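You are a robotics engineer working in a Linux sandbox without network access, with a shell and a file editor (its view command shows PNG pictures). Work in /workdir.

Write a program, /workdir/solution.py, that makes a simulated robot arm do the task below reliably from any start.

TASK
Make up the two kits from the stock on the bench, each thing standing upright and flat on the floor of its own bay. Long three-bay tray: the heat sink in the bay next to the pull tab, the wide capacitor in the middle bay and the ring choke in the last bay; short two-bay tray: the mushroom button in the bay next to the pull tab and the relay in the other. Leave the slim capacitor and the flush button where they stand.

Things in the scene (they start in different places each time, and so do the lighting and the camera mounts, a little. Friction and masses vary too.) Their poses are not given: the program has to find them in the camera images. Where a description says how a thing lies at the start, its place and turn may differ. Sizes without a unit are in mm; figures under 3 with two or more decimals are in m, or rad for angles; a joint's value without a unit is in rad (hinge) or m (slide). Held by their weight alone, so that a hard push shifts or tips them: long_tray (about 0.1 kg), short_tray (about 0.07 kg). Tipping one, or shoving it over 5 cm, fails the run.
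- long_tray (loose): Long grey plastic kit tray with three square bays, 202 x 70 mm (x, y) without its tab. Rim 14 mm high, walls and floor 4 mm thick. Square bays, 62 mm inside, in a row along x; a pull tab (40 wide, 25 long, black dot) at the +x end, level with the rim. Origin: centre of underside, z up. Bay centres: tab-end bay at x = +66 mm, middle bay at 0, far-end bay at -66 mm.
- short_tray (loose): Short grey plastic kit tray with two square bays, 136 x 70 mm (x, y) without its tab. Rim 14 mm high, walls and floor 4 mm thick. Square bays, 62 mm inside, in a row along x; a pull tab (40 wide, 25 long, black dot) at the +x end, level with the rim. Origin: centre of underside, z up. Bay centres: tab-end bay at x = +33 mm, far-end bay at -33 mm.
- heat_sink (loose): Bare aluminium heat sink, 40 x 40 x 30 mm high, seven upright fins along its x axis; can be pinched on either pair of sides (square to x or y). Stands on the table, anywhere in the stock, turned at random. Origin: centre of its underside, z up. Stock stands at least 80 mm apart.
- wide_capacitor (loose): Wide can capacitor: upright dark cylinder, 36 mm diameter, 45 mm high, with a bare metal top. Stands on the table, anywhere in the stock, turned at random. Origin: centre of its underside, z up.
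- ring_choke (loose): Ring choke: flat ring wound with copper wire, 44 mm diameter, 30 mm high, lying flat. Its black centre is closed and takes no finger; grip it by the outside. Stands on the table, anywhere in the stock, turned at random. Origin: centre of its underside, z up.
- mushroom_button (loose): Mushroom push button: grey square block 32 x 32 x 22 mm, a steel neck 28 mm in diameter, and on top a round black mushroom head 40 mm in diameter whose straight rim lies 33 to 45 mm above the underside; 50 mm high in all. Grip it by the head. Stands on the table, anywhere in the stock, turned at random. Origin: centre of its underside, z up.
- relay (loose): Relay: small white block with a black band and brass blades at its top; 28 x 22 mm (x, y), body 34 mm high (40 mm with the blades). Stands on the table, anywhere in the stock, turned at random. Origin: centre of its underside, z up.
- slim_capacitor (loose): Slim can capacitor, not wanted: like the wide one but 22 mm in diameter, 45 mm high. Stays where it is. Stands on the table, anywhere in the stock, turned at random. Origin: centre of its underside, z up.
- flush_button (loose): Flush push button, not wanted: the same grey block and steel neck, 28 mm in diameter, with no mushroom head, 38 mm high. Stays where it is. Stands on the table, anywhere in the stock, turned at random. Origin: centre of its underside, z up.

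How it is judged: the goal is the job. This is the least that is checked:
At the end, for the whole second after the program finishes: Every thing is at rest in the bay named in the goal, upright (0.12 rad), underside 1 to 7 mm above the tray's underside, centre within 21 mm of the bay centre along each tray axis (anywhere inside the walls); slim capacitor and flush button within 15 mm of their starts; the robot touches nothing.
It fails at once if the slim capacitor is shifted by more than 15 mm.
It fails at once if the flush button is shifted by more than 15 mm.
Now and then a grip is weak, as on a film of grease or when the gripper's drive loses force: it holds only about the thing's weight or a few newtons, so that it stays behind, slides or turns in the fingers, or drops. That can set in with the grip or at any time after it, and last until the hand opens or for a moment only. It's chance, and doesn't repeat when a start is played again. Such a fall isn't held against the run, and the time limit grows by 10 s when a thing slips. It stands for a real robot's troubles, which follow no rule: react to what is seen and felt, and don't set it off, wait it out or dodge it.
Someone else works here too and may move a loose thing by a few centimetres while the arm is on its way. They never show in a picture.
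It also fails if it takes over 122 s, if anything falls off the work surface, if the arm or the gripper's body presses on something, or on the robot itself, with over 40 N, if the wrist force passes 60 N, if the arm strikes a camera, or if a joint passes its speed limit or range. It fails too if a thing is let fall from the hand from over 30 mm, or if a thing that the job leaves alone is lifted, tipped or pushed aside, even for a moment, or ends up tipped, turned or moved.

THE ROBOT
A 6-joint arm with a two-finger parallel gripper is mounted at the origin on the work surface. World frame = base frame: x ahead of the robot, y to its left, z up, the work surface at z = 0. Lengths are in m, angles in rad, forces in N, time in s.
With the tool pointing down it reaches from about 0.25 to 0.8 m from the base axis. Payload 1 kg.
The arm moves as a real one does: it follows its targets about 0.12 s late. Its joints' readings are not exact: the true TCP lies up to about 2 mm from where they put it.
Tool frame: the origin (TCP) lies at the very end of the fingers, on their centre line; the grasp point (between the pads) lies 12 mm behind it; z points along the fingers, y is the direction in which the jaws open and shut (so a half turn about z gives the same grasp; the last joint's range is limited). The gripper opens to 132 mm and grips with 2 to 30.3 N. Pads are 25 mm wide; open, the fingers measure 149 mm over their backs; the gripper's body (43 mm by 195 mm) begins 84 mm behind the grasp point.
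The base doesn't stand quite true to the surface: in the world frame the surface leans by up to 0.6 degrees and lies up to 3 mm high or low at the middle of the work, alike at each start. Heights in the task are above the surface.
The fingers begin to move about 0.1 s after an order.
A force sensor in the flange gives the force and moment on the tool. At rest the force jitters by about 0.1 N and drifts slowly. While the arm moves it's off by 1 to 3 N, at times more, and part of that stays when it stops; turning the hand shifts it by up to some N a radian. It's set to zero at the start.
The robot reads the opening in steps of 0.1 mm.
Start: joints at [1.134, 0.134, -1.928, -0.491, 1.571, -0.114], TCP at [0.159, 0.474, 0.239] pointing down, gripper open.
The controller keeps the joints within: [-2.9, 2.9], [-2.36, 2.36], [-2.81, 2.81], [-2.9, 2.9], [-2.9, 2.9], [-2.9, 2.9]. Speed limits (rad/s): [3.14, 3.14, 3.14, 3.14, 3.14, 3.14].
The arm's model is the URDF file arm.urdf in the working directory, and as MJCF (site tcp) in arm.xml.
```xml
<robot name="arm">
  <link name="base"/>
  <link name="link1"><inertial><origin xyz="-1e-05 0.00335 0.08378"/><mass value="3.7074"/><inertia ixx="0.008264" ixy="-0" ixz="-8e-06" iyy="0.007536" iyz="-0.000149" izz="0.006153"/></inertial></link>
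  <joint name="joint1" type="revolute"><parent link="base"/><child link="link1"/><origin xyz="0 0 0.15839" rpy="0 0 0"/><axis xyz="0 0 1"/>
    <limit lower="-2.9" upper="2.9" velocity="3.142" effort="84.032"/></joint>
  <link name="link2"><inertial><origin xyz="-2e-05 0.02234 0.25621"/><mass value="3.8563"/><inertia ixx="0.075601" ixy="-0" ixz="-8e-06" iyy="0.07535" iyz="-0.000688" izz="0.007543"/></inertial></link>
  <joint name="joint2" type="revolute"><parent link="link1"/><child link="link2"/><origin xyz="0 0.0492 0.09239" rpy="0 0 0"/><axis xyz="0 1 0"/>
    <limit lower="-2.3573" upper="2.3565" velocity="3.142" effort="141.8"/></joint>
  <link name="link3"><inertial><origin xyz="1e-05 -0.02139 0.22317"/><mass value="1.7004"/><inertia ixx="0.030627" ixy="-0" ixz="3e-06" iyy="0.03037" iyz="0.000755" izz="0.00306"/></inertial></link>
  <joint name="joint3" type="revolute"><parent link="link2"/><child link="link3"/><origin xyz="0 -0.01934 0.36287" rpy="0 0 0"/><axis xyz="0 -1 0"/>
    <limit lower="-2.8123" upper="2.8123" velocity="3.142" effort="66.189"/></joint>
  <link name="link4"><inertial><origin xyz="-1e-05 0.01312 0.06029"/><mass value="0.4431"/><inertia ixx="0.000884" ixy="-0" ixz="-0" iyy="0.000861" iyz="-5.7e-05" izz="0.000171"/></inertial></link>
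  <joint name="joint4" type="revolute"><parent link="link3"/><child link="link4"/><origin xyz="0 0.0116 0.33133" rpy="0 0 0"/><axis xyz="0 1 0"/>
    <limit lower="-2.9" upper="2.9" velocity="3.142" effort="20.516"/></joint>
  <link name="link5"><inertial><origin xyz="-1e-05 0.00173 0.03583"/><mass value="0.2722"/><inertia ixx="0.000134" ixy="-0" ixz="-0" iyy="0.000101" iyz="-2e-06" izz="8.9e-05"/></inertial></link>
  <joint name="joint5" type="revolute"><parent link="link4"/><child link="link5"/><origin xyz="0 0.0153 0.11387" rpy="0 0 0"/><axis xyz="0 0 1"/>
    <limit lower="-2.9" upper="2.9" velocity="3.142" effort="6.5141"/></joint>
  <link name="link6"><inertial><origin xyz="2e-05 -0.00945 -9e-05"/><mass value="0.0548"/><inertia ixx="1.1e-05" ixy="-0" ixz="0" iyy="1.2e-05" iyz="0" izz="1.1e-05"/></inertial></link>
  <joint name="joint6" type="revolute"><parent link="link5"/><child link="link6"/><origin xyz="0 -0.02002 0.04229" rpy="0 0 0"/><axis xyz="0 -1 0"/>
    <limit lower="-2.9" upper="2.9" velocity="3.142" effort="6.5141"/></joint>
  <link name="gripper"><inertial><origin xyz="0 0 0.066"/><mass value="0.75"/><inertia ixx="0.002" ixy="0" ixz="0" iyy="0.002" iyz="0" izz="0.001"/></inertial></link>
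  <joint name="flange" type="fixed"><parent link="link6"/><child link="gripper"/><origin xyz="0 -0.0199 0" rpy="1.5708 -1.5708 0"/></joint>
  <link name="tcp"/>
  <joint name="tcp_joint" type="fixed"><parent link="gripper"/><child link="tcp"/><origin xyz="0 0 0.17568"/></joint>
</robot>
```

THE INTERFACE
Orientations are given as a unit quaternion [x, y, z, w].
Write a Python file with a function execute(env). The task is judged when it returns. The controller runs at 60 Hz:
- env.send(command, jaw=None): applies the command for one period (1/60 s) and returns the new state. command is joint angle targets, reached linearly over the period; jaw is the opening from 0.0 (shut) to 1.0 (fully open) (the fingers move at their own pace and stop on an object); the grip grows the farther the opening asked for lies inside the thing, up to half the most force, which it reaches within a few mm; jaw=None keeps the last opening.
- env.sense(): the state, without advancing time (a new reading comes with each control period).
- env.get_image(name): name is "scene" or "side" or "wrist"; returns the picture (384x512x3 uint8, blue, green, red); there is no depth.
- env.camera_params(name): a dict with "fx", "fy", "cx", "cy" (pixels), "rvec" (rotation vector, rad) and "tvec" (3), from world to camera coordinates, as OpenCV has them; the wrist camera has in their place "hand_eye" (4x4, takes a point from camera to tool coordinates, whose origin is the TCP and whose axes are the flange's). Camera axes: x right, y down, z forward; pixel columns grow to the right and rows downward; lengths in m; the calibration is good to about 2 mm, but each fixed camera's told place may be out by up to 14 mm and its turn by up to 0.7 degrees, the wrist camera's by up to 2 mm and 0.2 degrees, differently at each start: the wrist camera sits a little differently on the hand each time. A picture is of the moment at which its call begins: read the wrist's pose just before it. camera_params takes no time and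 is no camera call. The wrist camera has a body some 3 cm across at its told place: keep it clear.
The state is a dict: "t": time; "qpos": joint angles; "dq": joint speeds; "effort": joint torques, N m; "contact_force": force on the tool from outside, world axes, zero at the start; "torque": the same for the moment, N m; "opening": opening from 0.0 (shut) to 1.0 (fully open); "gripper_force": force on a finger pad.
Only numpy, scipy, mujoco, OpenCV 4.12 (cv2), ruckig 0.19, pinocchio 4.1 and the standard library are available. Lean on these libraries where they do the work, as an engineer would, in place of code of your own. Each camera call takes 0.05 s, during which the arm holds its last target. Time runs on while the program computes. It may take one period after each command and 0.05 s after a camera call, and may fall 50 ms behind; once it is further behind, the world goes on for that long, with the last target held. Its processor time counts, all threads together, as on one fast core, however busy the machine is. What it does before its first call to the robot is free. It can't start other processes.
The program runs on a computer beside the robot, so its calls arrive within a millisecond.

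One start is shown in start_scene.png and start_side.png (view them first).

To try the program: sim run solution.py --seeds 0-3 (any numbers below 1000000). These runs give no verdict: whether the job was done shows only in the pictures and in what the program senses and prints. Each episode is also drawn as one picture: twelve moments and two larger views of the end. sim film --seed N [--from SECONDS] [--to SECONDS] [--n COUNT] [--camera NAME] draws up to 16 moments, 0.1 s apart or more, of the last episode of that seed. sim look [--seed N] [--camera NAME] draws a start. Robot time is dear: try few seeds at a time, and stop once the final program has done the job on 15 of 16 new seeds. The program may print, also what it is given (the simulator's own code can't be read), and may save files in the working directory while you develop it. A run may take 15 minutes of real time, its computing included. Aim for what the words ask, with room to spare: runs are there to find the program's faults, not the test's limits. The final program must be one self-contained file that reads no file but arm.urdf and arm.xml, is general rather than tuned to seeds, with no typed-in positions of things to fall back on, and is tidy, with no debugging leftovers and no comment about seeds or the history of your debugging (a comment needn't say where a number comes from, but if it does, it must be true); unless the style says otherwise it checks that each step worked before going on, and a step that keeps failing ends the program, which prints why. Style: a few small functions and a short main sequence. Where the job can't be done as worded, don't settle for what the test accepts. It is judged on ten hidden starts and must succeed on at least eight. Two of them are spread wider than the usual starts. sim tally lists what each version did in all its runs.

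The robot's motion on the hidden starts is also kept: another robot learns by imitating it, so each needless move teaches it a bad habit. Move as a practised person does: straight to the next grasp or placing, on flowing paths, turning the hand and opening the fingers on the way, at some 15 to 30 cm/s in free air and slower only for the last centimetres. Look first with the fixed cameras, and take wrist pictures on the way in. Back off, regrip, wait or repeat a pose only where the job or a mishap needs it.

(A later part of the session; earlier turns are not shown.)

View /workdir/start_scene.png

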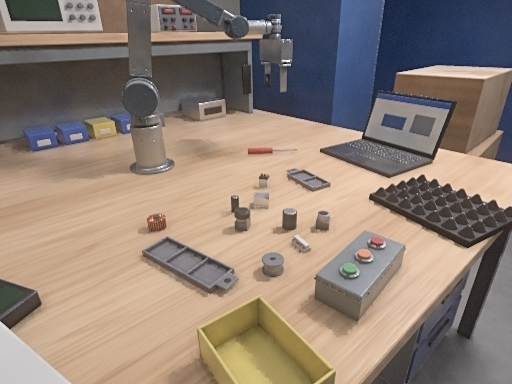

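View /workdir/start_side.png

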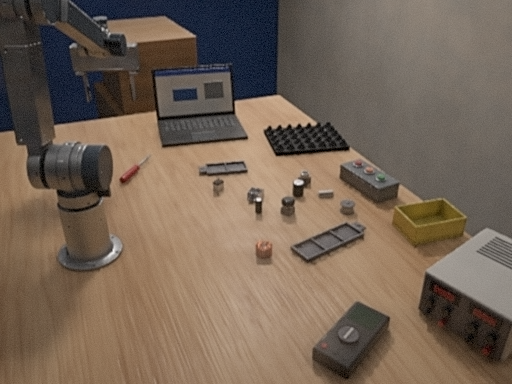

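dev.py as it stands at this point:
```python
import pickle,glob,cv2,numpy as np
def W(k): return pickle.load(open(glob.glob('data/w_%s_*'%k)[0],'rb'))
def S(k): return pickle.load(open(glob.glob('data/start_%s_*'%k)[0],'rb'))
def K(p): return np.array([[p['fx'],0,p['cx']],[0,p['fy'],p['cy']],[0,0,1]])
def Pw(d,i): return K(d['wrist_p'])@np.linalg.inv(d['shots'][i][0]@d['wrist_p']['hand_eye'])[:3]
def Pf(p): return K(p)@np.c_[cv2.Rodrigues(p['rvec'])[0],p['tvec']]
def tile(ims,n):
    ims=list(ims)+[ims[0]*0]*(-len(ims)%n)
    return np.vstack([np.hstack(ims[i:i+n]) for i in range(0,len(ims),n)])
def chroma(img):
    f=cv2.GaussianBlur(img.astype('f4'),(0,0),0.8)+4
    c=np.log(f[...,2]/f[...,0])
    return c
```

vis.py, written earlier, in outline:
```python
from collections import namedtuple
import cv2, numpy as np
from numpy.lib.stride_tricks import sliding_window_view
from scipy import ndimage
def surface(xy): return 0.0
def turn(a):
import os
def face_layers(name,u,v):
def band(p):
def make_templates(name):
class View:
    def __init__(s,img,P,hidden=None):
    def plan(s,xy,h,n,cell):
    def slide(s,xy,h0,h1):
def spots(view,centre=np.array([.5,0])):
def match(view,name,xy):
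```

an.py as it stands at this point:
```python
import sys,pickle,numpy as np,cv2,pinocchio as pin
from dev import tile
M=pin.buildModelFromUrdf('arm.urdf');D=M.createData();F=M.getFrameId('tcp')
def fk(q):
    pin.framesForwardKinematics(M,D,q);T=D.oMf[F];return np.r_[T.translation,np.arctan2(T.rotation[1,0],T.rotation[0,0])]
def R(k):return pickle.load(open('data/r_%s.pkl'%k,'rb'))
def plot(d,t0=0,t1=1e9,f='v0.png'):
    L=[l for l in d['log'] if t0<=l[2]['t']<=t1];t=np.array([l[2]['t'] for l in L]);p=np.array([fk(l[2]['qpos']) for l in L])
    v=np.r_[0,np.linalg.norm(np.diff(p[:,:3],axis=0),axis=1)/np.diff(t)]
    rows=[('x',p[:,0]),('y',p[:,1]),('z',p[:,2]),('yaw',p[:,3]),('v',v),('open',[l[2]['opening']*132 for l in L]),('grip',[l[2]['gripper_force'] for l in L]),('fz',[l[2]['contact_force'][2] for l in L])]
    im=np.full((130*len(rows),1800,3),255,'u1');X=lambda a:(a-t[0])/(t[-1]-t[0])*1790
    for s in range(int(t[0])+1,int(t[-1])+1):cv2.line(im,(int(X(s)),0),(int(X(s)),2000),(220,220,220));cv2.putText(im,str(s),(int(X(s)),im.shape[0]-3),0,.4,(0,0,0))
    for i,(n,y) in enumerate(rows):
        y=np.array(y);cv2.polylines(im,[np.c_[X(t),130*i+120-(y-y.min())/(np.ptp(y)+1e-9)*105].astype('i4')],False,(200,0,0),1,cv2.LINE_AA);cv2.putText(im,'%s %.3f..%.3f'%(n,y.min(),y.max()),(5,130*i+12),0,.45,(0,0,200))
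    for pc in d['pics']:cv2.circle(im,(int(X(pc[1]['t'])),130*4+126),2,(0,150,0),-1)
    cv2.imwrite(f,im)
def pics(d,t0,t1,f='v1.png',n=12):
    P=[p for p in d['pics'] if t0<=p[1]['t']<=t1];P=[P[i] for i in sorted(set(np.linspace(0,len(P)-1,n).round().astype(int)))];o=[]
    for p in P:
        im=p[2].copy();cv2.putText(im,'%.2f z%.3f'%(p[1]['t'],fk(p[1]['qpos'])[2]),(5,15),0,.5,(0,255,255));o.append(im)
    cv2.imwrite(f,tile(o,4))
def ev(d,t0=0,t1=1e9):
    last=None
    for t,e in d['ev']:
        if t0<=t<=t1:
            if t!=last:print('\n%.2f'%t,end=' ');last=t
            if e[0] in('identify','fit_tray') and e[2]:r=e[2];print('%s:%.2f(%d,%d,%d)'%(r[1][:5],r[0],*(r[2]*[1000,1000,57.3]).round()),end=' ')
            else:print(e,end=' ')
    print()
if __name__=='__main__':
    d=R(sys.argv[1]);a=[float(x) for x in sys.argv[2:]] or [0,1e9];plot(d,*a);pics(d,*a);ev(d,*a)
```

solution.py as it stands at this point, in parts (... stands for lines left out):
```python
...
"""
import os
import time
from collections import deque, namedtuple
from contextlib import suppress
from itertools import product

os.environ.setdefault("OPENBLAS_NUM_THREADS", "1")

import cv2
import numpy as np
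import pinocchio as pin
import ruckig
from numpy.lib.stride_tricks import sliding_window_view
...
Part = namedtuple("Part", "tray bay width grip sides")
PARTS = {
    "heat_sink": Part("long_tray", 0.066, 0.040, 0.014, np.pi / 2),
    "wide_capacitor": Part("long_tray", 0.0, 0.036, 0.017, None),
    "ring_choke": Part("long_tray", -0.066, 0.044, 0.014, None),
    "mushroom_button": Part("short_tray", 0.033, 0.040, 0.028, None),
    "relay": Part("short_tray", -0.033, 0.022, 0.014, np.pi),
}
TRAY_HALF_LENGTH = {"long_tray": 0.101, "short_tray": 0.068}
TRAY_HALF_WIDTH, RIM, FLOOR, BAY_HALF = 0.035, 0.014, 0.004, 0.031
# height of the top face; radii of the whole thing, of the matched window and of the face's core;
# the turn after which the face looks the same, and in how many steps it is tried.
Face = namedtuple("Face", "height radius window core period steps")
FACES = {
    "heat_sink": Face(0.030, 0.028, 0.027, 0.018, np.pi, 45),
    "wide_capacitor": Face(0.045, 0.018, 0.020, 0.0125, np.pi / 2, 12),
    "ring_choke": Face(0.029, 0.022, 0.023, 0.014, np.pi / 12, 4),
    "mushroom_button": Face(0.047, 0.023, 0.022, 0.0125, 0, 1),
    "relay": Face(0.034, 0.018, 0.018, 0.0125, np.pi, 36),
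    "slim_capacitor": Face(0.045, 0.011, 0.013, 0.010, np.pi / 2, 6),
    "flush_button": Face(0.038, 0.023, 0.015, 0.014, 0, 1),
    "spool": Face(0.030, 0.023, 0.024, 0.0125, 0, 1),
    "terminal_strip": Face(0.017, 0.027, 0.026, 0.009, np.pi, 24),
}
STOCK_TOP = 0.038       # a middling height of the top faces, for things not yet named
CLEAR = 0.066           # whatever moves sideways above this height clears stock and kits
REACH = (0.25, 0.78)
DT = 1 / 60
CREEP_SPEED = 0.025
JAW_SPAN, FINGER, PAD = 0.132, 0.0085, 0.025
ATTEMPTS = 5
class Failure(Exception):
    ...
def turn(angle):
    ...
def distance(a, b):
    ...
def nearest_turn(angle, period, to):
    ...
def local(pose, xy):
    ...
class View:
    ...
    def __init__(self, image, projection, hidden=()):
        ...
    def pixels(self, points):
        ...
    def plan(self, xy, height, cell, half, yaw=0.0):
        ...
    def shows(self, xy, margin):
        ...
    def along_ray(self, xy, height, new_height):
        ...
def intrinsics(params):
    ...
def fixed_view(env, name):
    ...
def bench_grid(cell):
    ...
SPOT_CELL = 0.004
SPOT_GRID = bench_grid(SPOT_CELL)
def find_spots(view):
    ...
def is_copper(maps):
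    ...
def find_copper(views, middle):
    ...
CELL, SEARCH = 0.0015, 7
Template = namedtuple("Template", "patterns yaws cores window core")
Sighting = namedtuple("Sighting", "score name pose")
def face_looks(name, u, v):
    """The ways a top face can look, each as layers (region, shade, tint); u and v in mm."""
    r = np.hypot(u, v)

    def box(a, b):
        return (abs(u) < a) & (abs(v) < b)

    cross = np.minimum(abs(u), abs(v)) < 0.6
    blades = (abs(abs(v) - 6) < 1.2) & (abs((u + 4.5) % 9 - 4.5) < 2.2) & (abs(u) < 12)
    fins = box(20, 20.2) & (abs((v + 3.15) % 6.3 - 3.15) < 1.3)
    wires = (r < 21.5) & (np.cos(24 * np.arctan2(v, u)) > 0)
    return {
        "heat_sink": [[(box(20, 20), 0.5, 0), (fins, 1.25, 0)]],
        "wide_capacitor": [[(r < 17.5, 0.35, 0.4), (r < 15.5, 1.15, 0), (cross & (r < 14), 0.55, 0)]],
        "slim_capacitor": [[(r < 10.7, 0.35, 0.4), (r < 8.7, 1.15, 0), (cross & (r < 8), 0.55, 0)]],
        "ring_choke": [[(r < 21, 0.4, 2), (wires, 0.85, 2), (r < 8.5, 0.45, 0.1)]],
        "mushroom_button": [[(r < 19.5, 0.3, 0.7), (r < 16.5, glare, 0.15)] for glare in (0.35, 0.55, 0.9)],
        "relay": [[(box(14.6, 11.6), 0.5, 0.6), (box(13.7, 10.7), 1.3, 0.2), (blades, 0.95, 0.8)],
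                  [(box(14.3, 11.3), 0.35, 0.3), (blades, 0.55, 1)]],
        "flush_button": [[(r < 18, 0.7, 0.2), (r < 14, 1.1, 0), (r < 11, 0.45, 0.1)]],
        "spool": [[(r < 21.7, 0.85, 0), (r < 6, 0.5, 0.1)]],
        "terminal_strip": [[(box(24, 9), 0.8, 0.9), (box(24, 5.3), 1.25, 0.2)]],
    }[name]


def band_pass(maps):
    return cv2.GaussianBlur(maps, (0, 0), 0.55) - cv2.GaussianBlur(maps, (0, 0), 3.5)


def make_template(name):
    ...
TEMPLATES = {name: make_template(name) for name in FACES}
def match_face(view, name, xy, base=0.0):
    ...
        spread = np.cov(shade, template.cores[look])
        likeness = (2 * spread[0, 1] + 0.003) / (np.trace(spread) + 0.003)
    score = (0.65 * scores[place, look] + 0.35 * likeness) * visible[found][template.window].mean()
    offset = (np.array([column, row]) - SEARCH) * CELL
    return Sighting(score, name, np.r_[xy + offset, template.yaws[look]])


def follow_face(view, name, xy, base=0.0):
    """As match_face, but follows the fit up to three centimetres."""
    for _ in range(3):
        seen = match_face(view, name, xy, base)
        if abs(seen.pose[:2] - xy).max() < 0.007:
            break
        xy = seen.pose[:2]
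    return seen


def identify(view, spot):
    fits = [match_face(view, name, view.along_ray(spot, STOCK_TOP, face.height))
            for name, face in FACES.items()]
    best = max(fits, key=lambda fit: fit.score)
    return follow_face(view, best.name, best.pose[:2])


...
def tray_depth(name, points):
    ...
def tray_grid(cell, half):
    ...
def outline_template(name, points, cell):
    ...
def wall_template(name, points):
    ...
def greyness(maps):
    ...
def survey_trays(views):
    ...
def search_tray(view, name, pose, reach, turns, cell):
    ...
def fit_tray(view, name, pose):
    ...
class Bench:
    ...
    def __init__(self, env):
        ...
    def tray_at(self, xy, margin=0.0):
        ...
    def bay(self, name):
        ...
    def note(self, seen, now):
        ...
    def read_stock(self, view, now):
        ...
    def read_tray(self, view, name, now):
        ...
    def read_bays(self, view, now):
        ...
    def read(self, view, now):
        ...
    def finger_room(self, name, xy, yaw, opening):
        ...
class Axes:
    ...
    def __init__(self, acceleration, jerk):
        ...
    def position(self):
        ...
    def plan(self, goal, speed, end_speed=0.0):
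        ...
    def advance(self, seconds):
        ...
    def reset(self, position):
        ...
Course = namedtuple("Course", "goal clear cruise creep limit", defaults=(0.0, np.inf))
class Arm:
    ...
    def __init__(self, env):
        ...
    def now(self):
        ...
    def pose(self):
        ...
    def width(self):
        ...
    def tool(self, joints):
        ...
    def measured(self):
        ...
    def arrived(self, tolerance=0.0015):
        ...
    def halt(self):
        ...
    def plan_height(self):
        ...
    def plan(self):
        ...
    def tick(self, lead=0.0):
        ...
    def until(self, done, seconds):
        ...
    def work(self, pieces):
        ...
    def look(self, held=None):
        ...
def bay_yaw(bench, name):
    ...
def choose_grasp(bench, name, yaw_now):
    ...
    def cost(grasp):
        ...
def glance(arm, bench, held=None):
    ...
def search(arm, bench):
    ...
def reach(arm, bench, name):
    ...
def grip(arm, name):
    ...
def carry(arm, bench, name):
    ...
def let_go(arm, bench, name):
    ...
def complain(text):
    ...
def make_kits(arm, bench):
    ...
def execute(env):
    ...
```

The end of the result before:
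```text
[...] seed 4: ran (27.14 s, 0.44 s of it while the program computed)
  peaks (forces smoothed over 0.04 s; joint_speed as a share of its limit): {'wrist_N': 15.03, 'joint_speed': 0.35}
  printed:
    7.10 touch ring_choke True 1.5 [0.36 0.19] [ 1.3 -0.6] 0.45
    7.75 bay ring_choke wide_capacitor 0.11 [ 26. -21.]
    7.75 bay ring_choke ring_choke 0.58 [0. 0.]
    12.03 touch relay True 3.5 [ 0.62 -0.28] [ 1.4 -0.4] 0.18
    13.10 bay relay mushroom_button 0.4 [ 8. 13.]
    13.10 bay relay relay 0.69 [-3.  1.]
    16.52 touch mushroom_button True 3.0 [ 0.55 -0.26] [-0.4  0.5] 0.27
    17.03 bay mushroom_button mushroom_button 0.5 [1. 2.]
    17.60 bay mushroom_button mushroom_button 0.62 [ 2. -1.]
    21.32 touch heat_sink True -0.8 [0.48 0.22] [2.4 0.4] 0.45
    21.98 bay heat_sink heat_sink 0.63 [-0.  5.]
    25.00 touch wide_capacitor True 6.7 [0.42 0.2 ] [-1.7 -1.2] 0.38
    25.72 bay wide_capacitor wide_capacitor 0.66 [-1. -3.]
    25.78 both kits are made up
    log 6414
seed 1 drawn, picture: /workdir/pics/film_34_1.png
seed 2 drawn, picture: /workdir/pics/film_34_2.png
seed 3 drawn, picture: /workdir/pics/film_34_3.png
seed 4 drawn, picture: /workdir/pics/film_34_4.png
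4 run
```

```bash
cd /workdir; python3 an.py 13321 22.5 27 | cut -c1-260; cp v0.png a0.png; cp v1.png a1.png;  python3 an.py 135 20 23 | cut -c1-200; python3 - <<'E'
from an import *
o=[]
for k,ts in[(135,(21.1,21.5,21.9,22.2,14.12,30.4)),(87415,(12.98,13.48,26.3,27,29.53,30.1))]:
  d=R(k)
  for t in ts:
    p=min(d['pics'],key=lambda p:abs(p[1]['t']-t));im=p[2].copy();cv2.putText(im,'%.2f z%.3f'%(p[1]['t'],fk(p[1]['qpos'])[2]),(5,15),0,.5,(0,255,255))
    for h in p[4]:
        u=h@p[3][:,:3].T+p[3][:,3];cv2.polylines(im,[cv2.convexHull((u[:,:2]/u[:,2:]).astype('i4'))],True,(0,255,0))
    o.append(im)
cv2.imwrite('v1.png',tile(o,4))
E
```

View /workdir/a0.png

View /workdir/a1.png

View /workdir/v1.png

```text

22.62 long_:0.58(519,177,12) 
22.68 ['bay', 'mushroom_button', 'heat_sink', np.float64(0.56), array([8., 8.])] ['bay', 'mushroom_button', 'wide_capacitor', np.float64(0.45), array([ 4., -2.])] ['bay', 'wide_capacitor', 'heat_sink', np.float64(0.32), array([10.,  9.])] ['bay', 'wide_capacit
23.12 long_:0.67(518,177,11) 
23.18 ['bay', 'mushroom_button', 'heat_sink', np.float64(0.3), array([-8., -8.])] heat_:0.45(636,-56,168) 
23.20 spool:0.40(479,22,0) 
23.22 termi:0.71(467,84,15) 
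23.47 long_:0.31(520,175,11) 
23.53 heat_:0.87(637,-57,168) 
23.55 spool:0.62(479,21,0) 
23.57 flush:0.60(707,135,0) 
23.82 heat_:0.80(639,-57,168) slim_:0.85(715,-92,15) 
24.17 heat_:0.65(644,-58,168) slim_:0.88(715,-92,15) 
24.40 heat_:0.54(643,-58,168) slim_:0.88(715,-92,15) ['reach', ['heat_sink'], True] 
24.70 ['grip', ['heat_sink'], True] 
25.15 slim_:0.87(715,-92,15) ['the heat_sink slipped out of the fingers'] ['carry', ['heat_sink'], False] 
25.40 ['let_go', ['heat_sink'], None] 
25.65 heat_:0.69(644,-58,168) slim_:0.87(715,-92,15) 
26.15 long_:0.42(518,175,11) 
26.22 ['bay', 'mushroom_button', 'heat_sink', np.float64(0.09), array([13., 10.])] heat_:0.87(634,-56,168) 
26.23 flush:0.90(707,135,0) 
26.25 slim_:0.30(500,10,45) 
26.27 slim_:0.83(716,-91,15) 
26.28 flush:0.35(505,69,0) 
26.50 long_:0.50(520,175,12) 
26.57 flush:0.91(708,134,0) 
26.58 termi:0.58(470,84,15) 
26.60 heat_:0.17(638,-37,172) 
26.85 long_:0.71(521,177,11) 
26.92 ['bay', 'mushroom_button', 'heat_sink', np.float64(0.44), array([7., 5.])] slim_:0.32(697,149,45) 
26.93 relay:0.16(515,46,115) ['the mushroom_button is not where it seemed to be'] ['reach', ['mushroom_button'], False] 

20.10 long_:0.51(494,377,353) 
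20.17 ['bay', 'mushroom_button', 'heat_sink', np.float64(0.24), array([17., -4.])] ['bay', 'heat_sink', 'heat_sink', np.float64(0.52), array([-1., -8.])] 
20.60 long_:0.37(494,374,352) 
20.67 spool:0.82(553,175,0) 
20.68 flush:0.57(646,117,0) 
21.10 spool:0.58(551,173,0) flush:0.91(646,118,0) slim_:0.27(692,306,75) 
21.17 slim_:0.67(467,104,75) 
21.18 termi:0.12(676,14,8) 
21.45 slim_:0.31(612,-96,60) relay:0.28(572,146,70) termi:0.16(630,132,113) 
21.52 relay:0.79(668,0,105) 
21.80 wide_:0.74(610,-104,75) relay:0.61(667,0,105) 
21.87 relay:0.32(649,86,100) 
22.15 relay:0.48(668,-1,110) slim_:0.18(617,-101,30) 
22.22 relay:0.47(667,1,110) flush:0.43(631,-96,0) ['the relay is not where it seemed to be'] ['reach', ['relay'], False] 
22.70 wide_:0.43(610,-104,75) relay:0.53(668,1,110)
```

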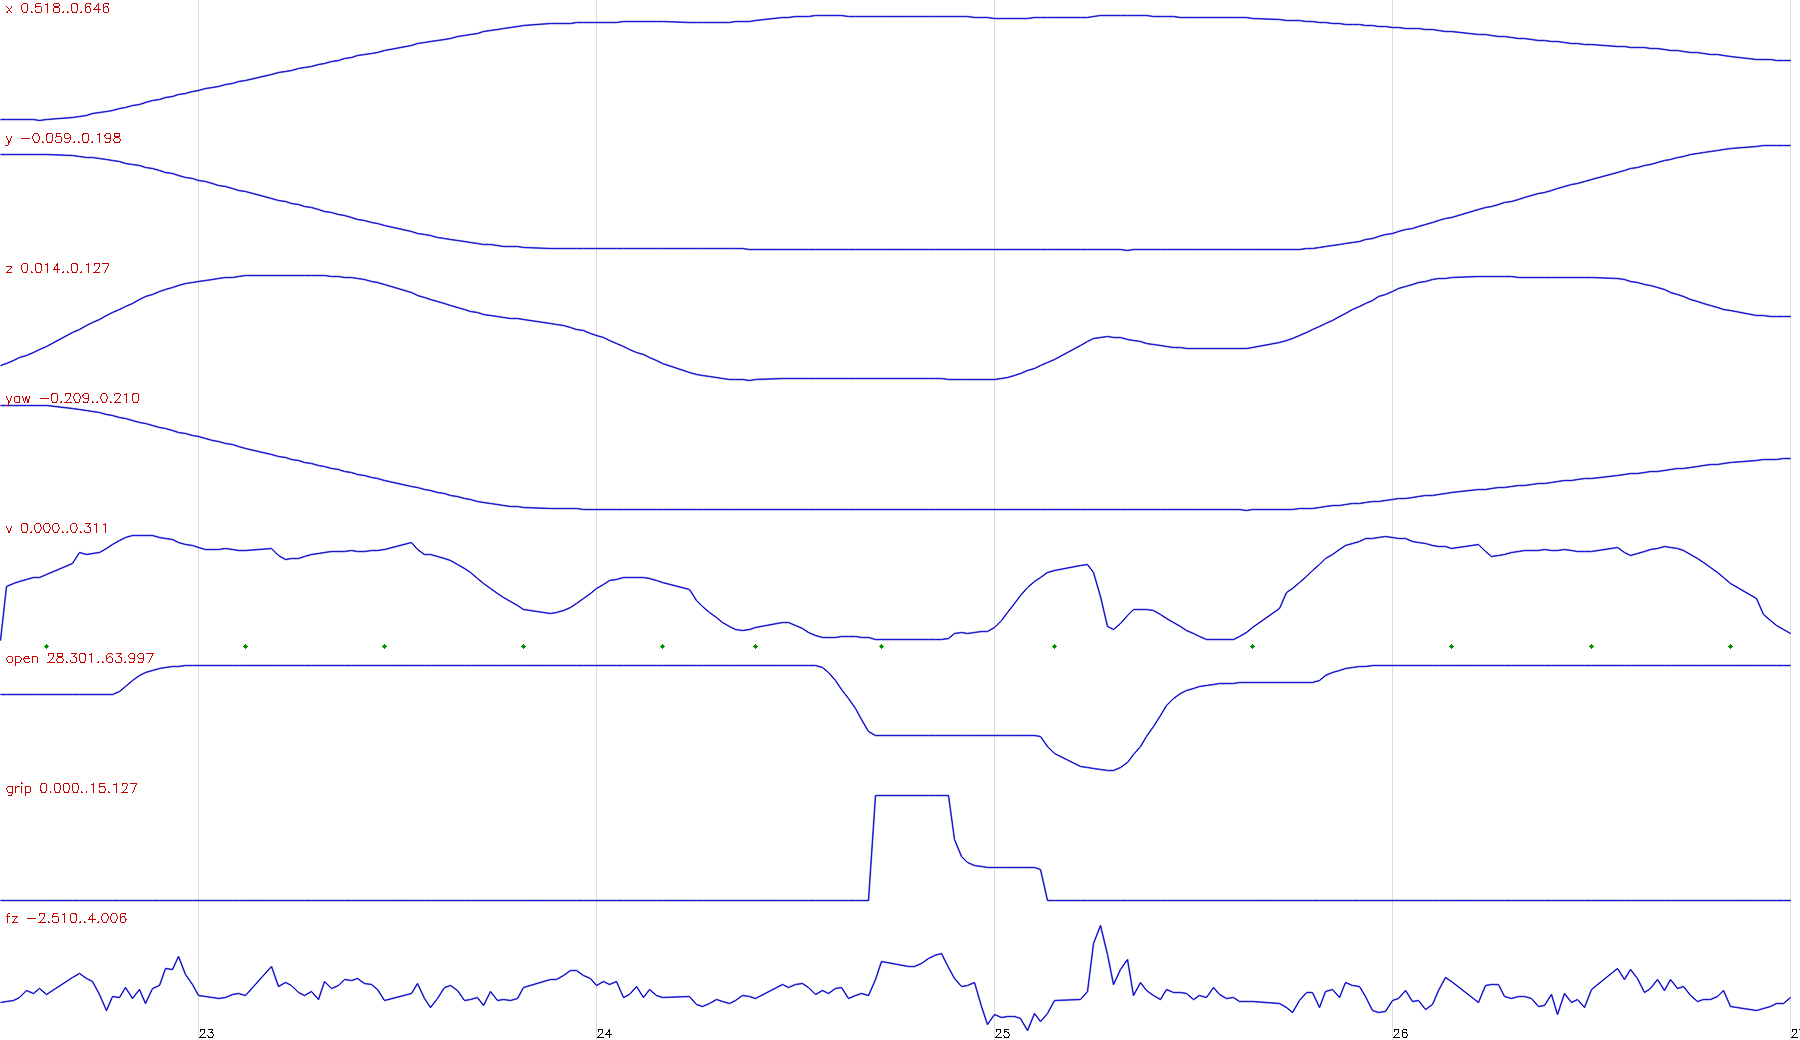

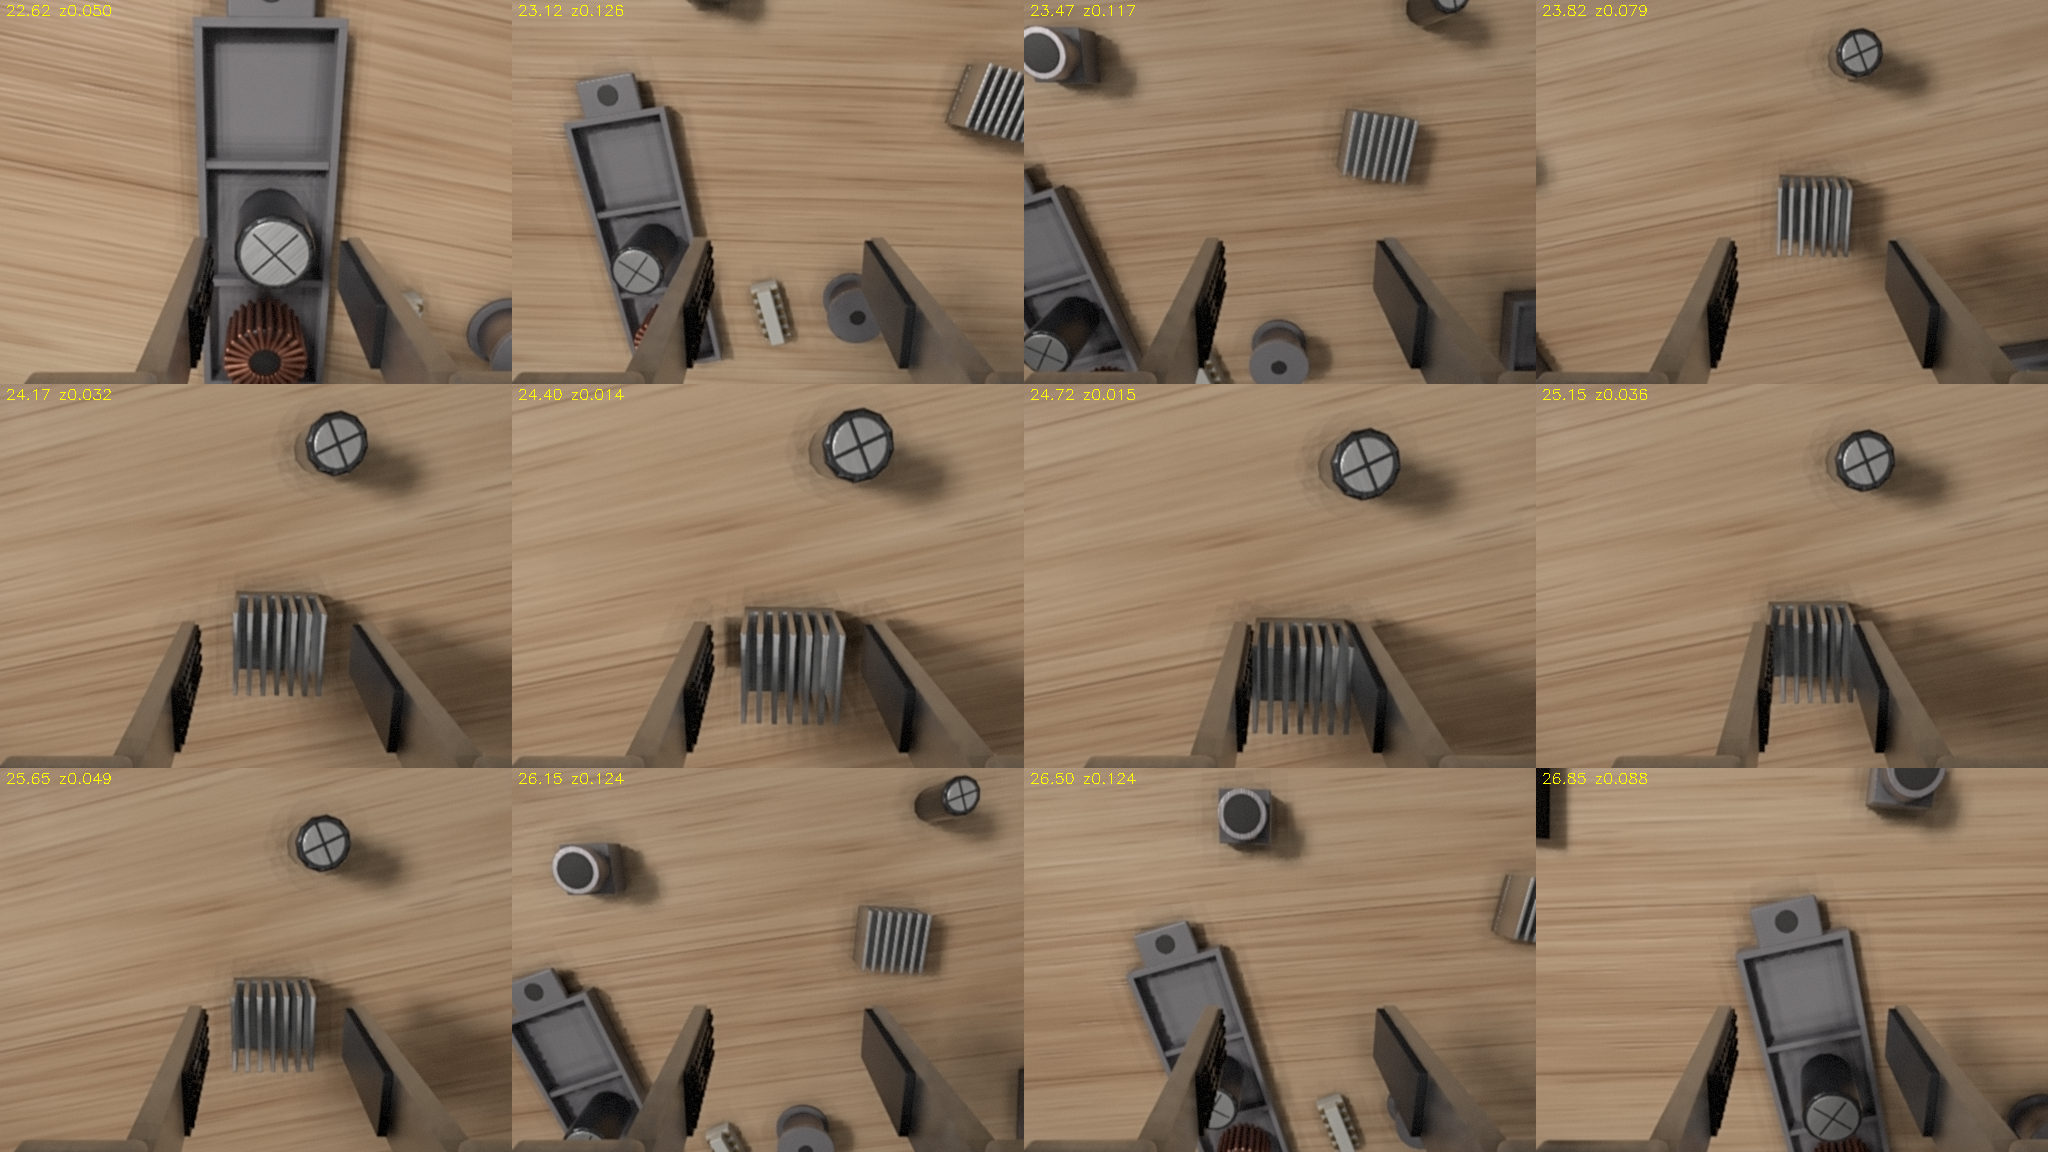

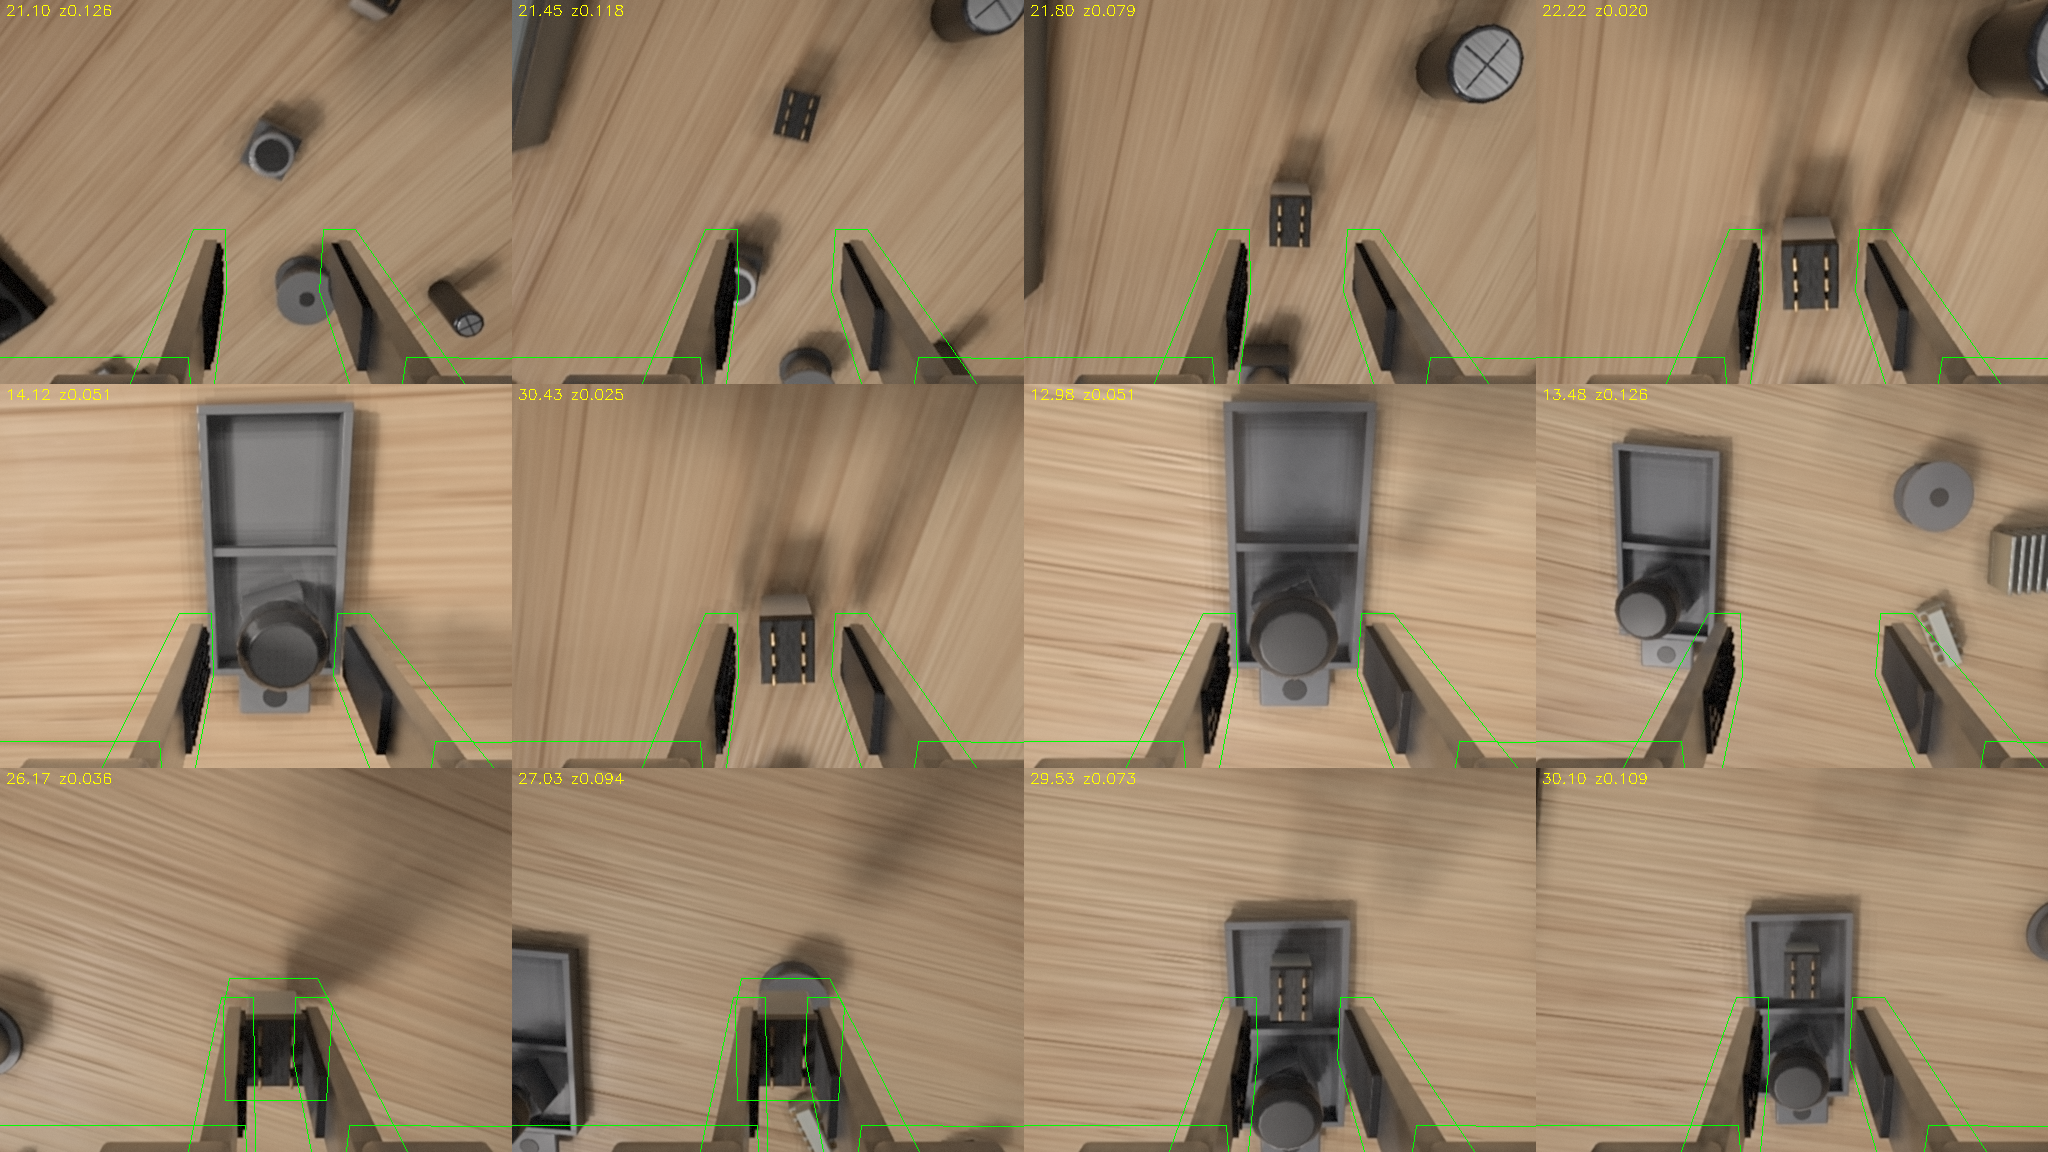

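```bash
cd /workdir; cat > mkbench.py <<'E'
import glob
from an import *
import solution as s
from dev import W,Pw
import vis
S=[]  # (image,P,hidden,name,xy,base)
for f in glob.glob('data/r_*.pkl'):
    d=pickle.load(open(f,'rb'));ev=d['ev']
    touch={e[1]:t for t,e in ev if e[0]=='touch'};grip={}
    for t,e in ev:
        if e[0]=='grip':grip.setdefault(e[1][0],t)
    at=lambda t:fk(min(d['log'],key=lambda l:abs(l[2]['t']-t))[2]['qpos'])
    pos={}
    for n in s.FACES:
        c=[e[2] for t,e in ev if e[0]=='identify' and e[2][1]==n and e[2][0]>.58 and t<grip.get(n,1e9) and e[2][2][0]>.3]
        if c:
            m=np.median([x[2][:2] for x in c],0)
            pos[n]=m
    trays={}
    for n in s.TRAY_HALF_LENGTH:
        c=[e[2] for t,e in ev if e[0]=='fit_tray' and e[2][1]==n]
        if c:trays[n]=max(c,key=lambda x:x[0])[2]
    for p in d['pics'][2:]:
        t=p[1]['t'];v=s.View(p[2],p[3],p[4]);items=[]
        for n,xy in pos.items():
            if t<grip.get(n,1e9)-.1 and t>3.2 and v.shows(xy,.02):items.append((n,xy,0))
        for n,pt in s.PARTS.items():
            if pt.tray not in trays:continue
            T=trays[pt.tray];b=T[:2]+s.turn(T[2])@[pt.bay,0]
            if not v.shows(b,.02):continue
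            if t>touch.get(n,1e9)+.4:items.append((n,b,.004))
            elif t<touch.get(n,1e9)-.8:items.append((None,b,.004))
        if items:S.append((p[2],p[3],p[4],items))
for k,g in pickle.load(open('gt.pkl','rb')).items():
    d=W(k)
    for i,(T,st,im) in enumerate(d['shots']):
        h=st['opening']*.066
        hid=[np.array(list(s.product((-.015,.015),(sg*(h-.002),sg*(h+.012)),(.003,-.1))))@T[:3,:3].T+T[:3,3] for sg in(-1,1)]
        v=s.View(im,Pw(d,i),hid);items=[(n,xy,0) for n,(xy,_) in g.items() if v.shows(xy,.02) and not(n=='heat_sink' and k in(8,9))]
        S.append((im,Pw(d,i),hid,items))
pickle.dump(S,open('bench.pkl','wb'));print(len(S),sum(len(x[3]) for x in S))
E
python3 mkbench.py; cat > bench.py <<'E'
import sys,pickle,importlib,numpy as np,os
os.environ['OPENBLAS_NUM_THREADS']='1'
def run(subs,verbose=False):
    src=open('solution.py').read()
    for a,b in subs:
        assert a in src,a
        src=src.replace(a,b)
    G={};exec(src,G);out=[];F=G['FACES']
    for k,(im,P,h,items) in enumerate(pickle.load(open('bench.pkl','rb'))):
        v=G['View'](im,P,h)
        for n,xy,base in items:
            r={m:G['follow_face'](v,m,v.along_ray(xy,F[n].height if n else .014,F[m].height) if n else xy,base) for m in (G['PARTS'] if base else F)}
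            out.append((n,base,{m:x.score for m,x in r.items()},np.hypot(*(r[n].pose[:2]-xy))*1000 if n else 0,k))
    txt=str(subs)+'\n'
    for base in(0,.004):
        for n in (G['PARTS'] if base else F):
            pos=[o for o in out if o[0]==n and o[1]==base]
            neg=[o for o in out if o[0]!=n and o[1]==base and (base or max(o[2],key=o[2].get)==n)]
            q=lambda a,p:np.percentile(a or [0],p).round(2)
            txt+=f"{'bay' if base else '   '} {n[:8]:8} n={len(pos):3} pos {q([o[2][n] for o in pos],[2,10,50])} margin {q([o[2][n]-max(x for m,x in o[2].items() if m!=n) for o in pos],[2,10,50])} neg {len(neg)} {q([o[2][n] for o in neg],[90,100])} err {q([o[3] for o in pos],[50,95])}\n"
    return (txt,out) if verbose else txt
def many(L):
    from multiprocessing import Pool
    with Pool(4) as p:
        for t in p.map(run,L):print(t)
E
python3 - <<'E'
from bench import *
BP="return cv2.GaussianBlur(maps, (0, 0), 0.55) - cv2.GaussianBlur(maps, (0, 0), 3.5)"
def bp(s1,c):return (BP,f"return {c}*np.tanh((cv2.GaussianBlur(maps, (0, 0), 0.55) - cv2.GaussianBlur(maps, (0, 0), {s1}))/{c})")
bl=("(abs((u + 4.5) % 9 - 4.5) < 2.2) & (abs(u) < 12)","(abs(u) < 12)")
mu=[('Face(0.047, 0.023, 0.022','Face(0.049, 0.023, 0.020'),('r < 16.5, glare','r < 16, glare')]
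many([[],[bp(3.5,.15),bl],[bp(2,.1),bl],[bp(2,.1),bl]+mu])
E
```

```text
330 750
[]
    heat_sin n= 80 pos [0.62 0.7  0.8 ] margin [0.25 0.29 0.44] neg 0 [0. 0.] err [1.5  4.26]
    wide_cap n= 70 pos [0.58 0.67 0.79] margin [0.11 0.17 0.3 ] neg 2 [0.44 0.44] err [1.5 2.6]
    ring_cho n= 39 pos [0.46 0.5  0.59] margin [0.11 0.17 0.28] neg 0 [0. 0.] err [0.   3.35]
    mushroom n= 70 pos [0.39 0.52 0.68] margin [-0.02  0.06  0.17] neg 0 [0. 0.] err [1.5  3.84]
    relay    n= 67 pos [0.27 0.36 0.65] margin [-0.08 -0.01  0.25] neg 0 [0. 0.] err [1.5  3.25]
    slim_cap n= 66 pos [0.67 0.72 0.82] margin [0.21 0.25 0.41] neg 0 [0. 0.] err [1.5 3. ]
    flush_bu n= 69 pos [0.81 0.83 0.88] margin [0.45 0.48 0.56] neg 3 [0.38 0.38] err [1.5 3. ]
    spool    n= 73 pos [0.47 0.59 0.76] margin [0.08 0.19 0.33] neg 0 [0. 0.] err [1.5  3.35]
    terminal n= 55 pos [0.51 0.64 0.71] margin [0.1  0.22 0.3 ] neg 5 [0.39 0.4 ] err [1.5  3.35]
bay heat_sin n= 23 pos [0.51 0.58 0.66] margin [0.05 0.16 0.35] neg 138 [0.25 0.34] err [ 8.08 13.74]
bay wide_cap n=  8 pos [0.56 0.56 0.57] margin [0.09 0.12 0.19] neg 153 [0.32 0.48] err [4.24 5.18]
bay ring_cho n= 11 pos [0.52 0.53 0.58] margin [0.13 0.18 0.29] neg 150 [0.13 0.2 ] err [3.35 6.36]
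bay mushroom n= 15 pos [0.25 0.27 0.34] margin [-0.19 -0.16 -0.08] neg 146 [0.47 0.56] err [3.   5.41]
bay relay    n= 14 pos [0.23 0.31 0.63] margin [0.   0.1  0.38] neg 147 [0.43 0.51] err [ 2.74 13.58]

[('return cv2.GaussianBlur(maps, (0, 0), 0.55) - cv2.GaussianBlur(maps, (0, 0), 3.5)', 'return 0.15*np.tanh((cv2.GaussianBlur(maps, (0, 0), 0.55) - cv2.GaussianBlur(maps, (0, 0), 3.5))/0.15)'), ('(abs((u + 4.5) % 9 - 4.5) < 2.2) & (abs(u) < 12)', '(abs(u) < 12)')]
    heat_sin n= 80 pos [0.62 0.67 0.77] margin [0.21 0.24 0.37] neg 0 [0. 0.] err [1.5  4.27]
    wide_cap n= 70 pos [0.59 0.66 0.79] margin [0.11 0.18 0.28] neg 3 [0.42 0.42] err [1.5  3.19]
    ring_cho n= 39 pos [0.43 0.44 0.53] margin [0.06 0.1  0.23] neg 0 [0. 0.] err [0.   3.44]
    mushroom n= 70 pos [0.39 0.5  0.67] margin [-0.03  0.06  0.24] neg 0 [0. 0.] err [1.5  4.24]
    relay    n= 67 pos [0.25 0.34 0.65] margin [-0.07 -0.01  0.25] neg 1 [0.45 0.45] err [1.5  2.74]
    slim_cap n= 66 pos [0.67 0.73 0.8 ] margin [0.16 0.19 0.36] neg 0 [0. 0.] err [1.5  2.78]
    flush_bu n= 69 pos [0.82 0.85 0.89] margin [0.46 0.49 0.57] neg 8 [0.39 0.4 ] err [1.5 3. ]
    spool    n= 73 pos [0.32 0.57 0.69] margin [-0.09  0.17  0.29] neg 1 [0.31 0.31] err [1.5 4.5]
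    terminal n= 55 pos [0.49 0.64 0.7 ] margin [0.11 0.19 0.26] neg 2 [0.36 0.36] err [1.5  3.35]
bay heat_sin n= 23 pos [0.5  0.57 0.66] margin [0.01 0.13 0.24] neg 138 [0.26 0.3 ] err [ 8.08 15.48]
bay wide_cap n=  8 pos [0.61 0.62 0.64] margin [0.13 0.17 0.24] neg 153 [0.28 0.43] err [4.24 5.8 ]
bay ring_cho n= 11 pos [0.51 0.51 0.58] margin [0.   0.13 0.28] neg 150 [0.11 0.18] err [3.35 6.36]
bay mushroom n= 15 pos [0.26 0.28 0.37] margin [-0.15 -0.12 -0.02] neg 146 [0.49 0.55] err [3.   5.41]
bay relay    n= 14 pos [0.29 0.29 0.62] margin [0.05 0.06 0.37] neg 147 [0.47 0.57] err [2.12 6.71]

[('return cv2.GaussianBlur(maps, (0, 0), 0.55) - cv2.GaussianBlur(maps, (0, 0), 3.5)', 'return 0.1*np.tanh((cv2.GaussianBlur(maps, (0, 0), 0.55) - cv2.GaussianBlur(maps, (0, 0), 2))/0.1)'), ('(abs((u + 4.5) % 9 - 4.5) < 2.2) & (abs(u) < 12)', '(abs(u) < 12)')]
    heat_sin n= 80 pos [0.6  0.68 0.77] margin [0.19 0.24 0.36] neg 0 [0. 0.] err [1.5 3.4]
    wide_cap n= 70 pos [0.54 0.64 0.74] margin [0.14 0.2  0.31] neg 2 [0.36 0.36] err [1.5  3.19]
    ring_cho n= 39 pos [0.32 0.34 0.43] margin [-0.06  0.03  0.17] neg 0 [0. 0.] err [0.   3.44]
    mushroom n= 70 pos [0.34 0.46 0.62] margin [-0.01  0.08  0.23] neg 0 [0. 0.] err [1.5  3.35]
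    relay    n= 67 pos [0.21 0.34 0.59] margin [-0.08 -0.    0.25] neg 1 [0.43 0.43] err [1.5  2.12]
    slim_cap n= 66 pos [0.61 0.68 0.76] margin [0.11 0.17 0.42] neg 1 [0.36 0.36] err [1.5  2.78]
    flush_bu n= 69 pos [0.75 0.78 0.84] margin [0.45 0.48 0.56] neg 8 [0.35 0.35] err [1.5 3. ]
    spool    n= 73 pos [0.27 0.55 0.66] margin [-0.06  0.2   0.3 ] neg 0 [0. 0.] err [1.5  3.81]
    terminal n= 55 pos [0.4  0.54 0.63] margin [0.06 0.11 0.25] neg 4 [0.42 0.42] err [1.5  3.35]
bay heat_sin n= 23 pos [0.59 0.64 0.71] margin [0.06 0.15 0.26] neg 138 [0.27 0.32] err [ 4.74 12.22]
bay wide_cap n=  8 pos [0.55 0.57 0.62] margin [0.18 0.2  0.28] neg 153 [0.27 0.36] err [4.24 5.62]
bay ring_cho n= 11 pos [0.39 0.39 0.46] margin [0.12 0.15 0.18] neg 150 [0.07 0.18] err [3.35 6.54]
bay mushroom n= 15 pos [0.21 0.23 0.33] margin [-0.1  -0.09  0.01] neg 146 [0.46 0.53] err [3.   4.39]
bay relay    n= 14 pos [0.25 0.28 0.59] margin [0.04 0.07 0.35] neg 147 [0.46 0.55] err [2.12 6.13]

[('return cv2.GaussianBlur(maps, (0, 0), 0.55) - cv2.GaussianBlur(maps, (0, 0), 3.5)', 'return 0.1*np.tanh((cv2.GaussianBlur(maps, (0, 0), 0.55) - cv2.GaussianBlur(maps, (0, 0), 2))/0.1)'), ('(abs((u + 4.5) % 9 - 4.5) < 2.2) & (abs(u) < 12)', '(abs(u) < 12)'), ('Face(0.047, 0.023, 0.022', 'Face(0.049, 0.023, 0.020'), ('r < 16.5, glare', 'r < 16, glare')]
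    heat_sin n= 80 pos [0.6  0.68 0.77] margin [0.19 0.24 0.36] neg 0 [0. 0.] err [1.5 3.4]
    wide_cap n= 70 pos [0.54 0.64 0.74] margin [0.08 0.15 0.29] neg 0 [0. 0.] err [1.5  3.19]
    ring_cho n= 39 pos [0.32 0.34 0.43] margin [-0.06  0.03  0.17] neg 0 [0. 0.] err [0.   3.44]
    mushroom n= 70 pos [0.38 0.43 0.6 ] margin [0.02 0.08 0.21] neg 3 [0.45 0.47] err [1.5  4.74]
    relay    n= 67 pos [0.21 0.34 0.59] margin [-0.08 -0.    0.25] neg 1 [0.43 0.43] err [1.5  2.12]
    slim_cap n= 66 pos [0.61 0.68 0.76] margin [0.11 0.17 0.42] neg 1 [0.36 0.36] err [1.5  2.78]
    flush_bu n= 69 pos [0.75 0.78 0.84] margin [0.45 0.48 0.56] neg 5 [0.35 0.35] err [1.5 3. ]
    spool    n= 73 pos [0.27 0.55 0.66] margin [-0.08  0.2   0.3 ] neg 0 [0. 0.] err [1.5  3.81]
    terminal n= 55 pos [0.4  0.54 0.63] margin [0.04 0.11 0.25] neg 4 [0.42 0.42] err [1.5  3.35]
bay heat_sin n= 23 pos [0.59 0.64 0.71] margin [0.06 0.15 0.26] neg 138 [0.27 0.32] err [ 4.74 12.22]
bay wide_cap n=  8 pos [0.55 0.57 0.62] margin [0.06 0.1  0.18] neg 153 [0.27 0.41] err [4.24 5.62]
bay ring_cho n= 11 pos [0.39 0.39 0.46] margin [0.12 0.15 0.17] neg 150 [0.07 0.18] err [3.35 6.54]
bay mushroom n= 15 pos [0.28 0.28 0.35] margin [-0.05 -0.04  0.03] neg 146 [0.49 0.53] err [4.24 6.7 ]
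bay relay    n= 14 pos [0.25 0.28 0.59] margin [0.   0.04 0.35] neg 147 [0.46 0.55] err [2.12 6.13]
```

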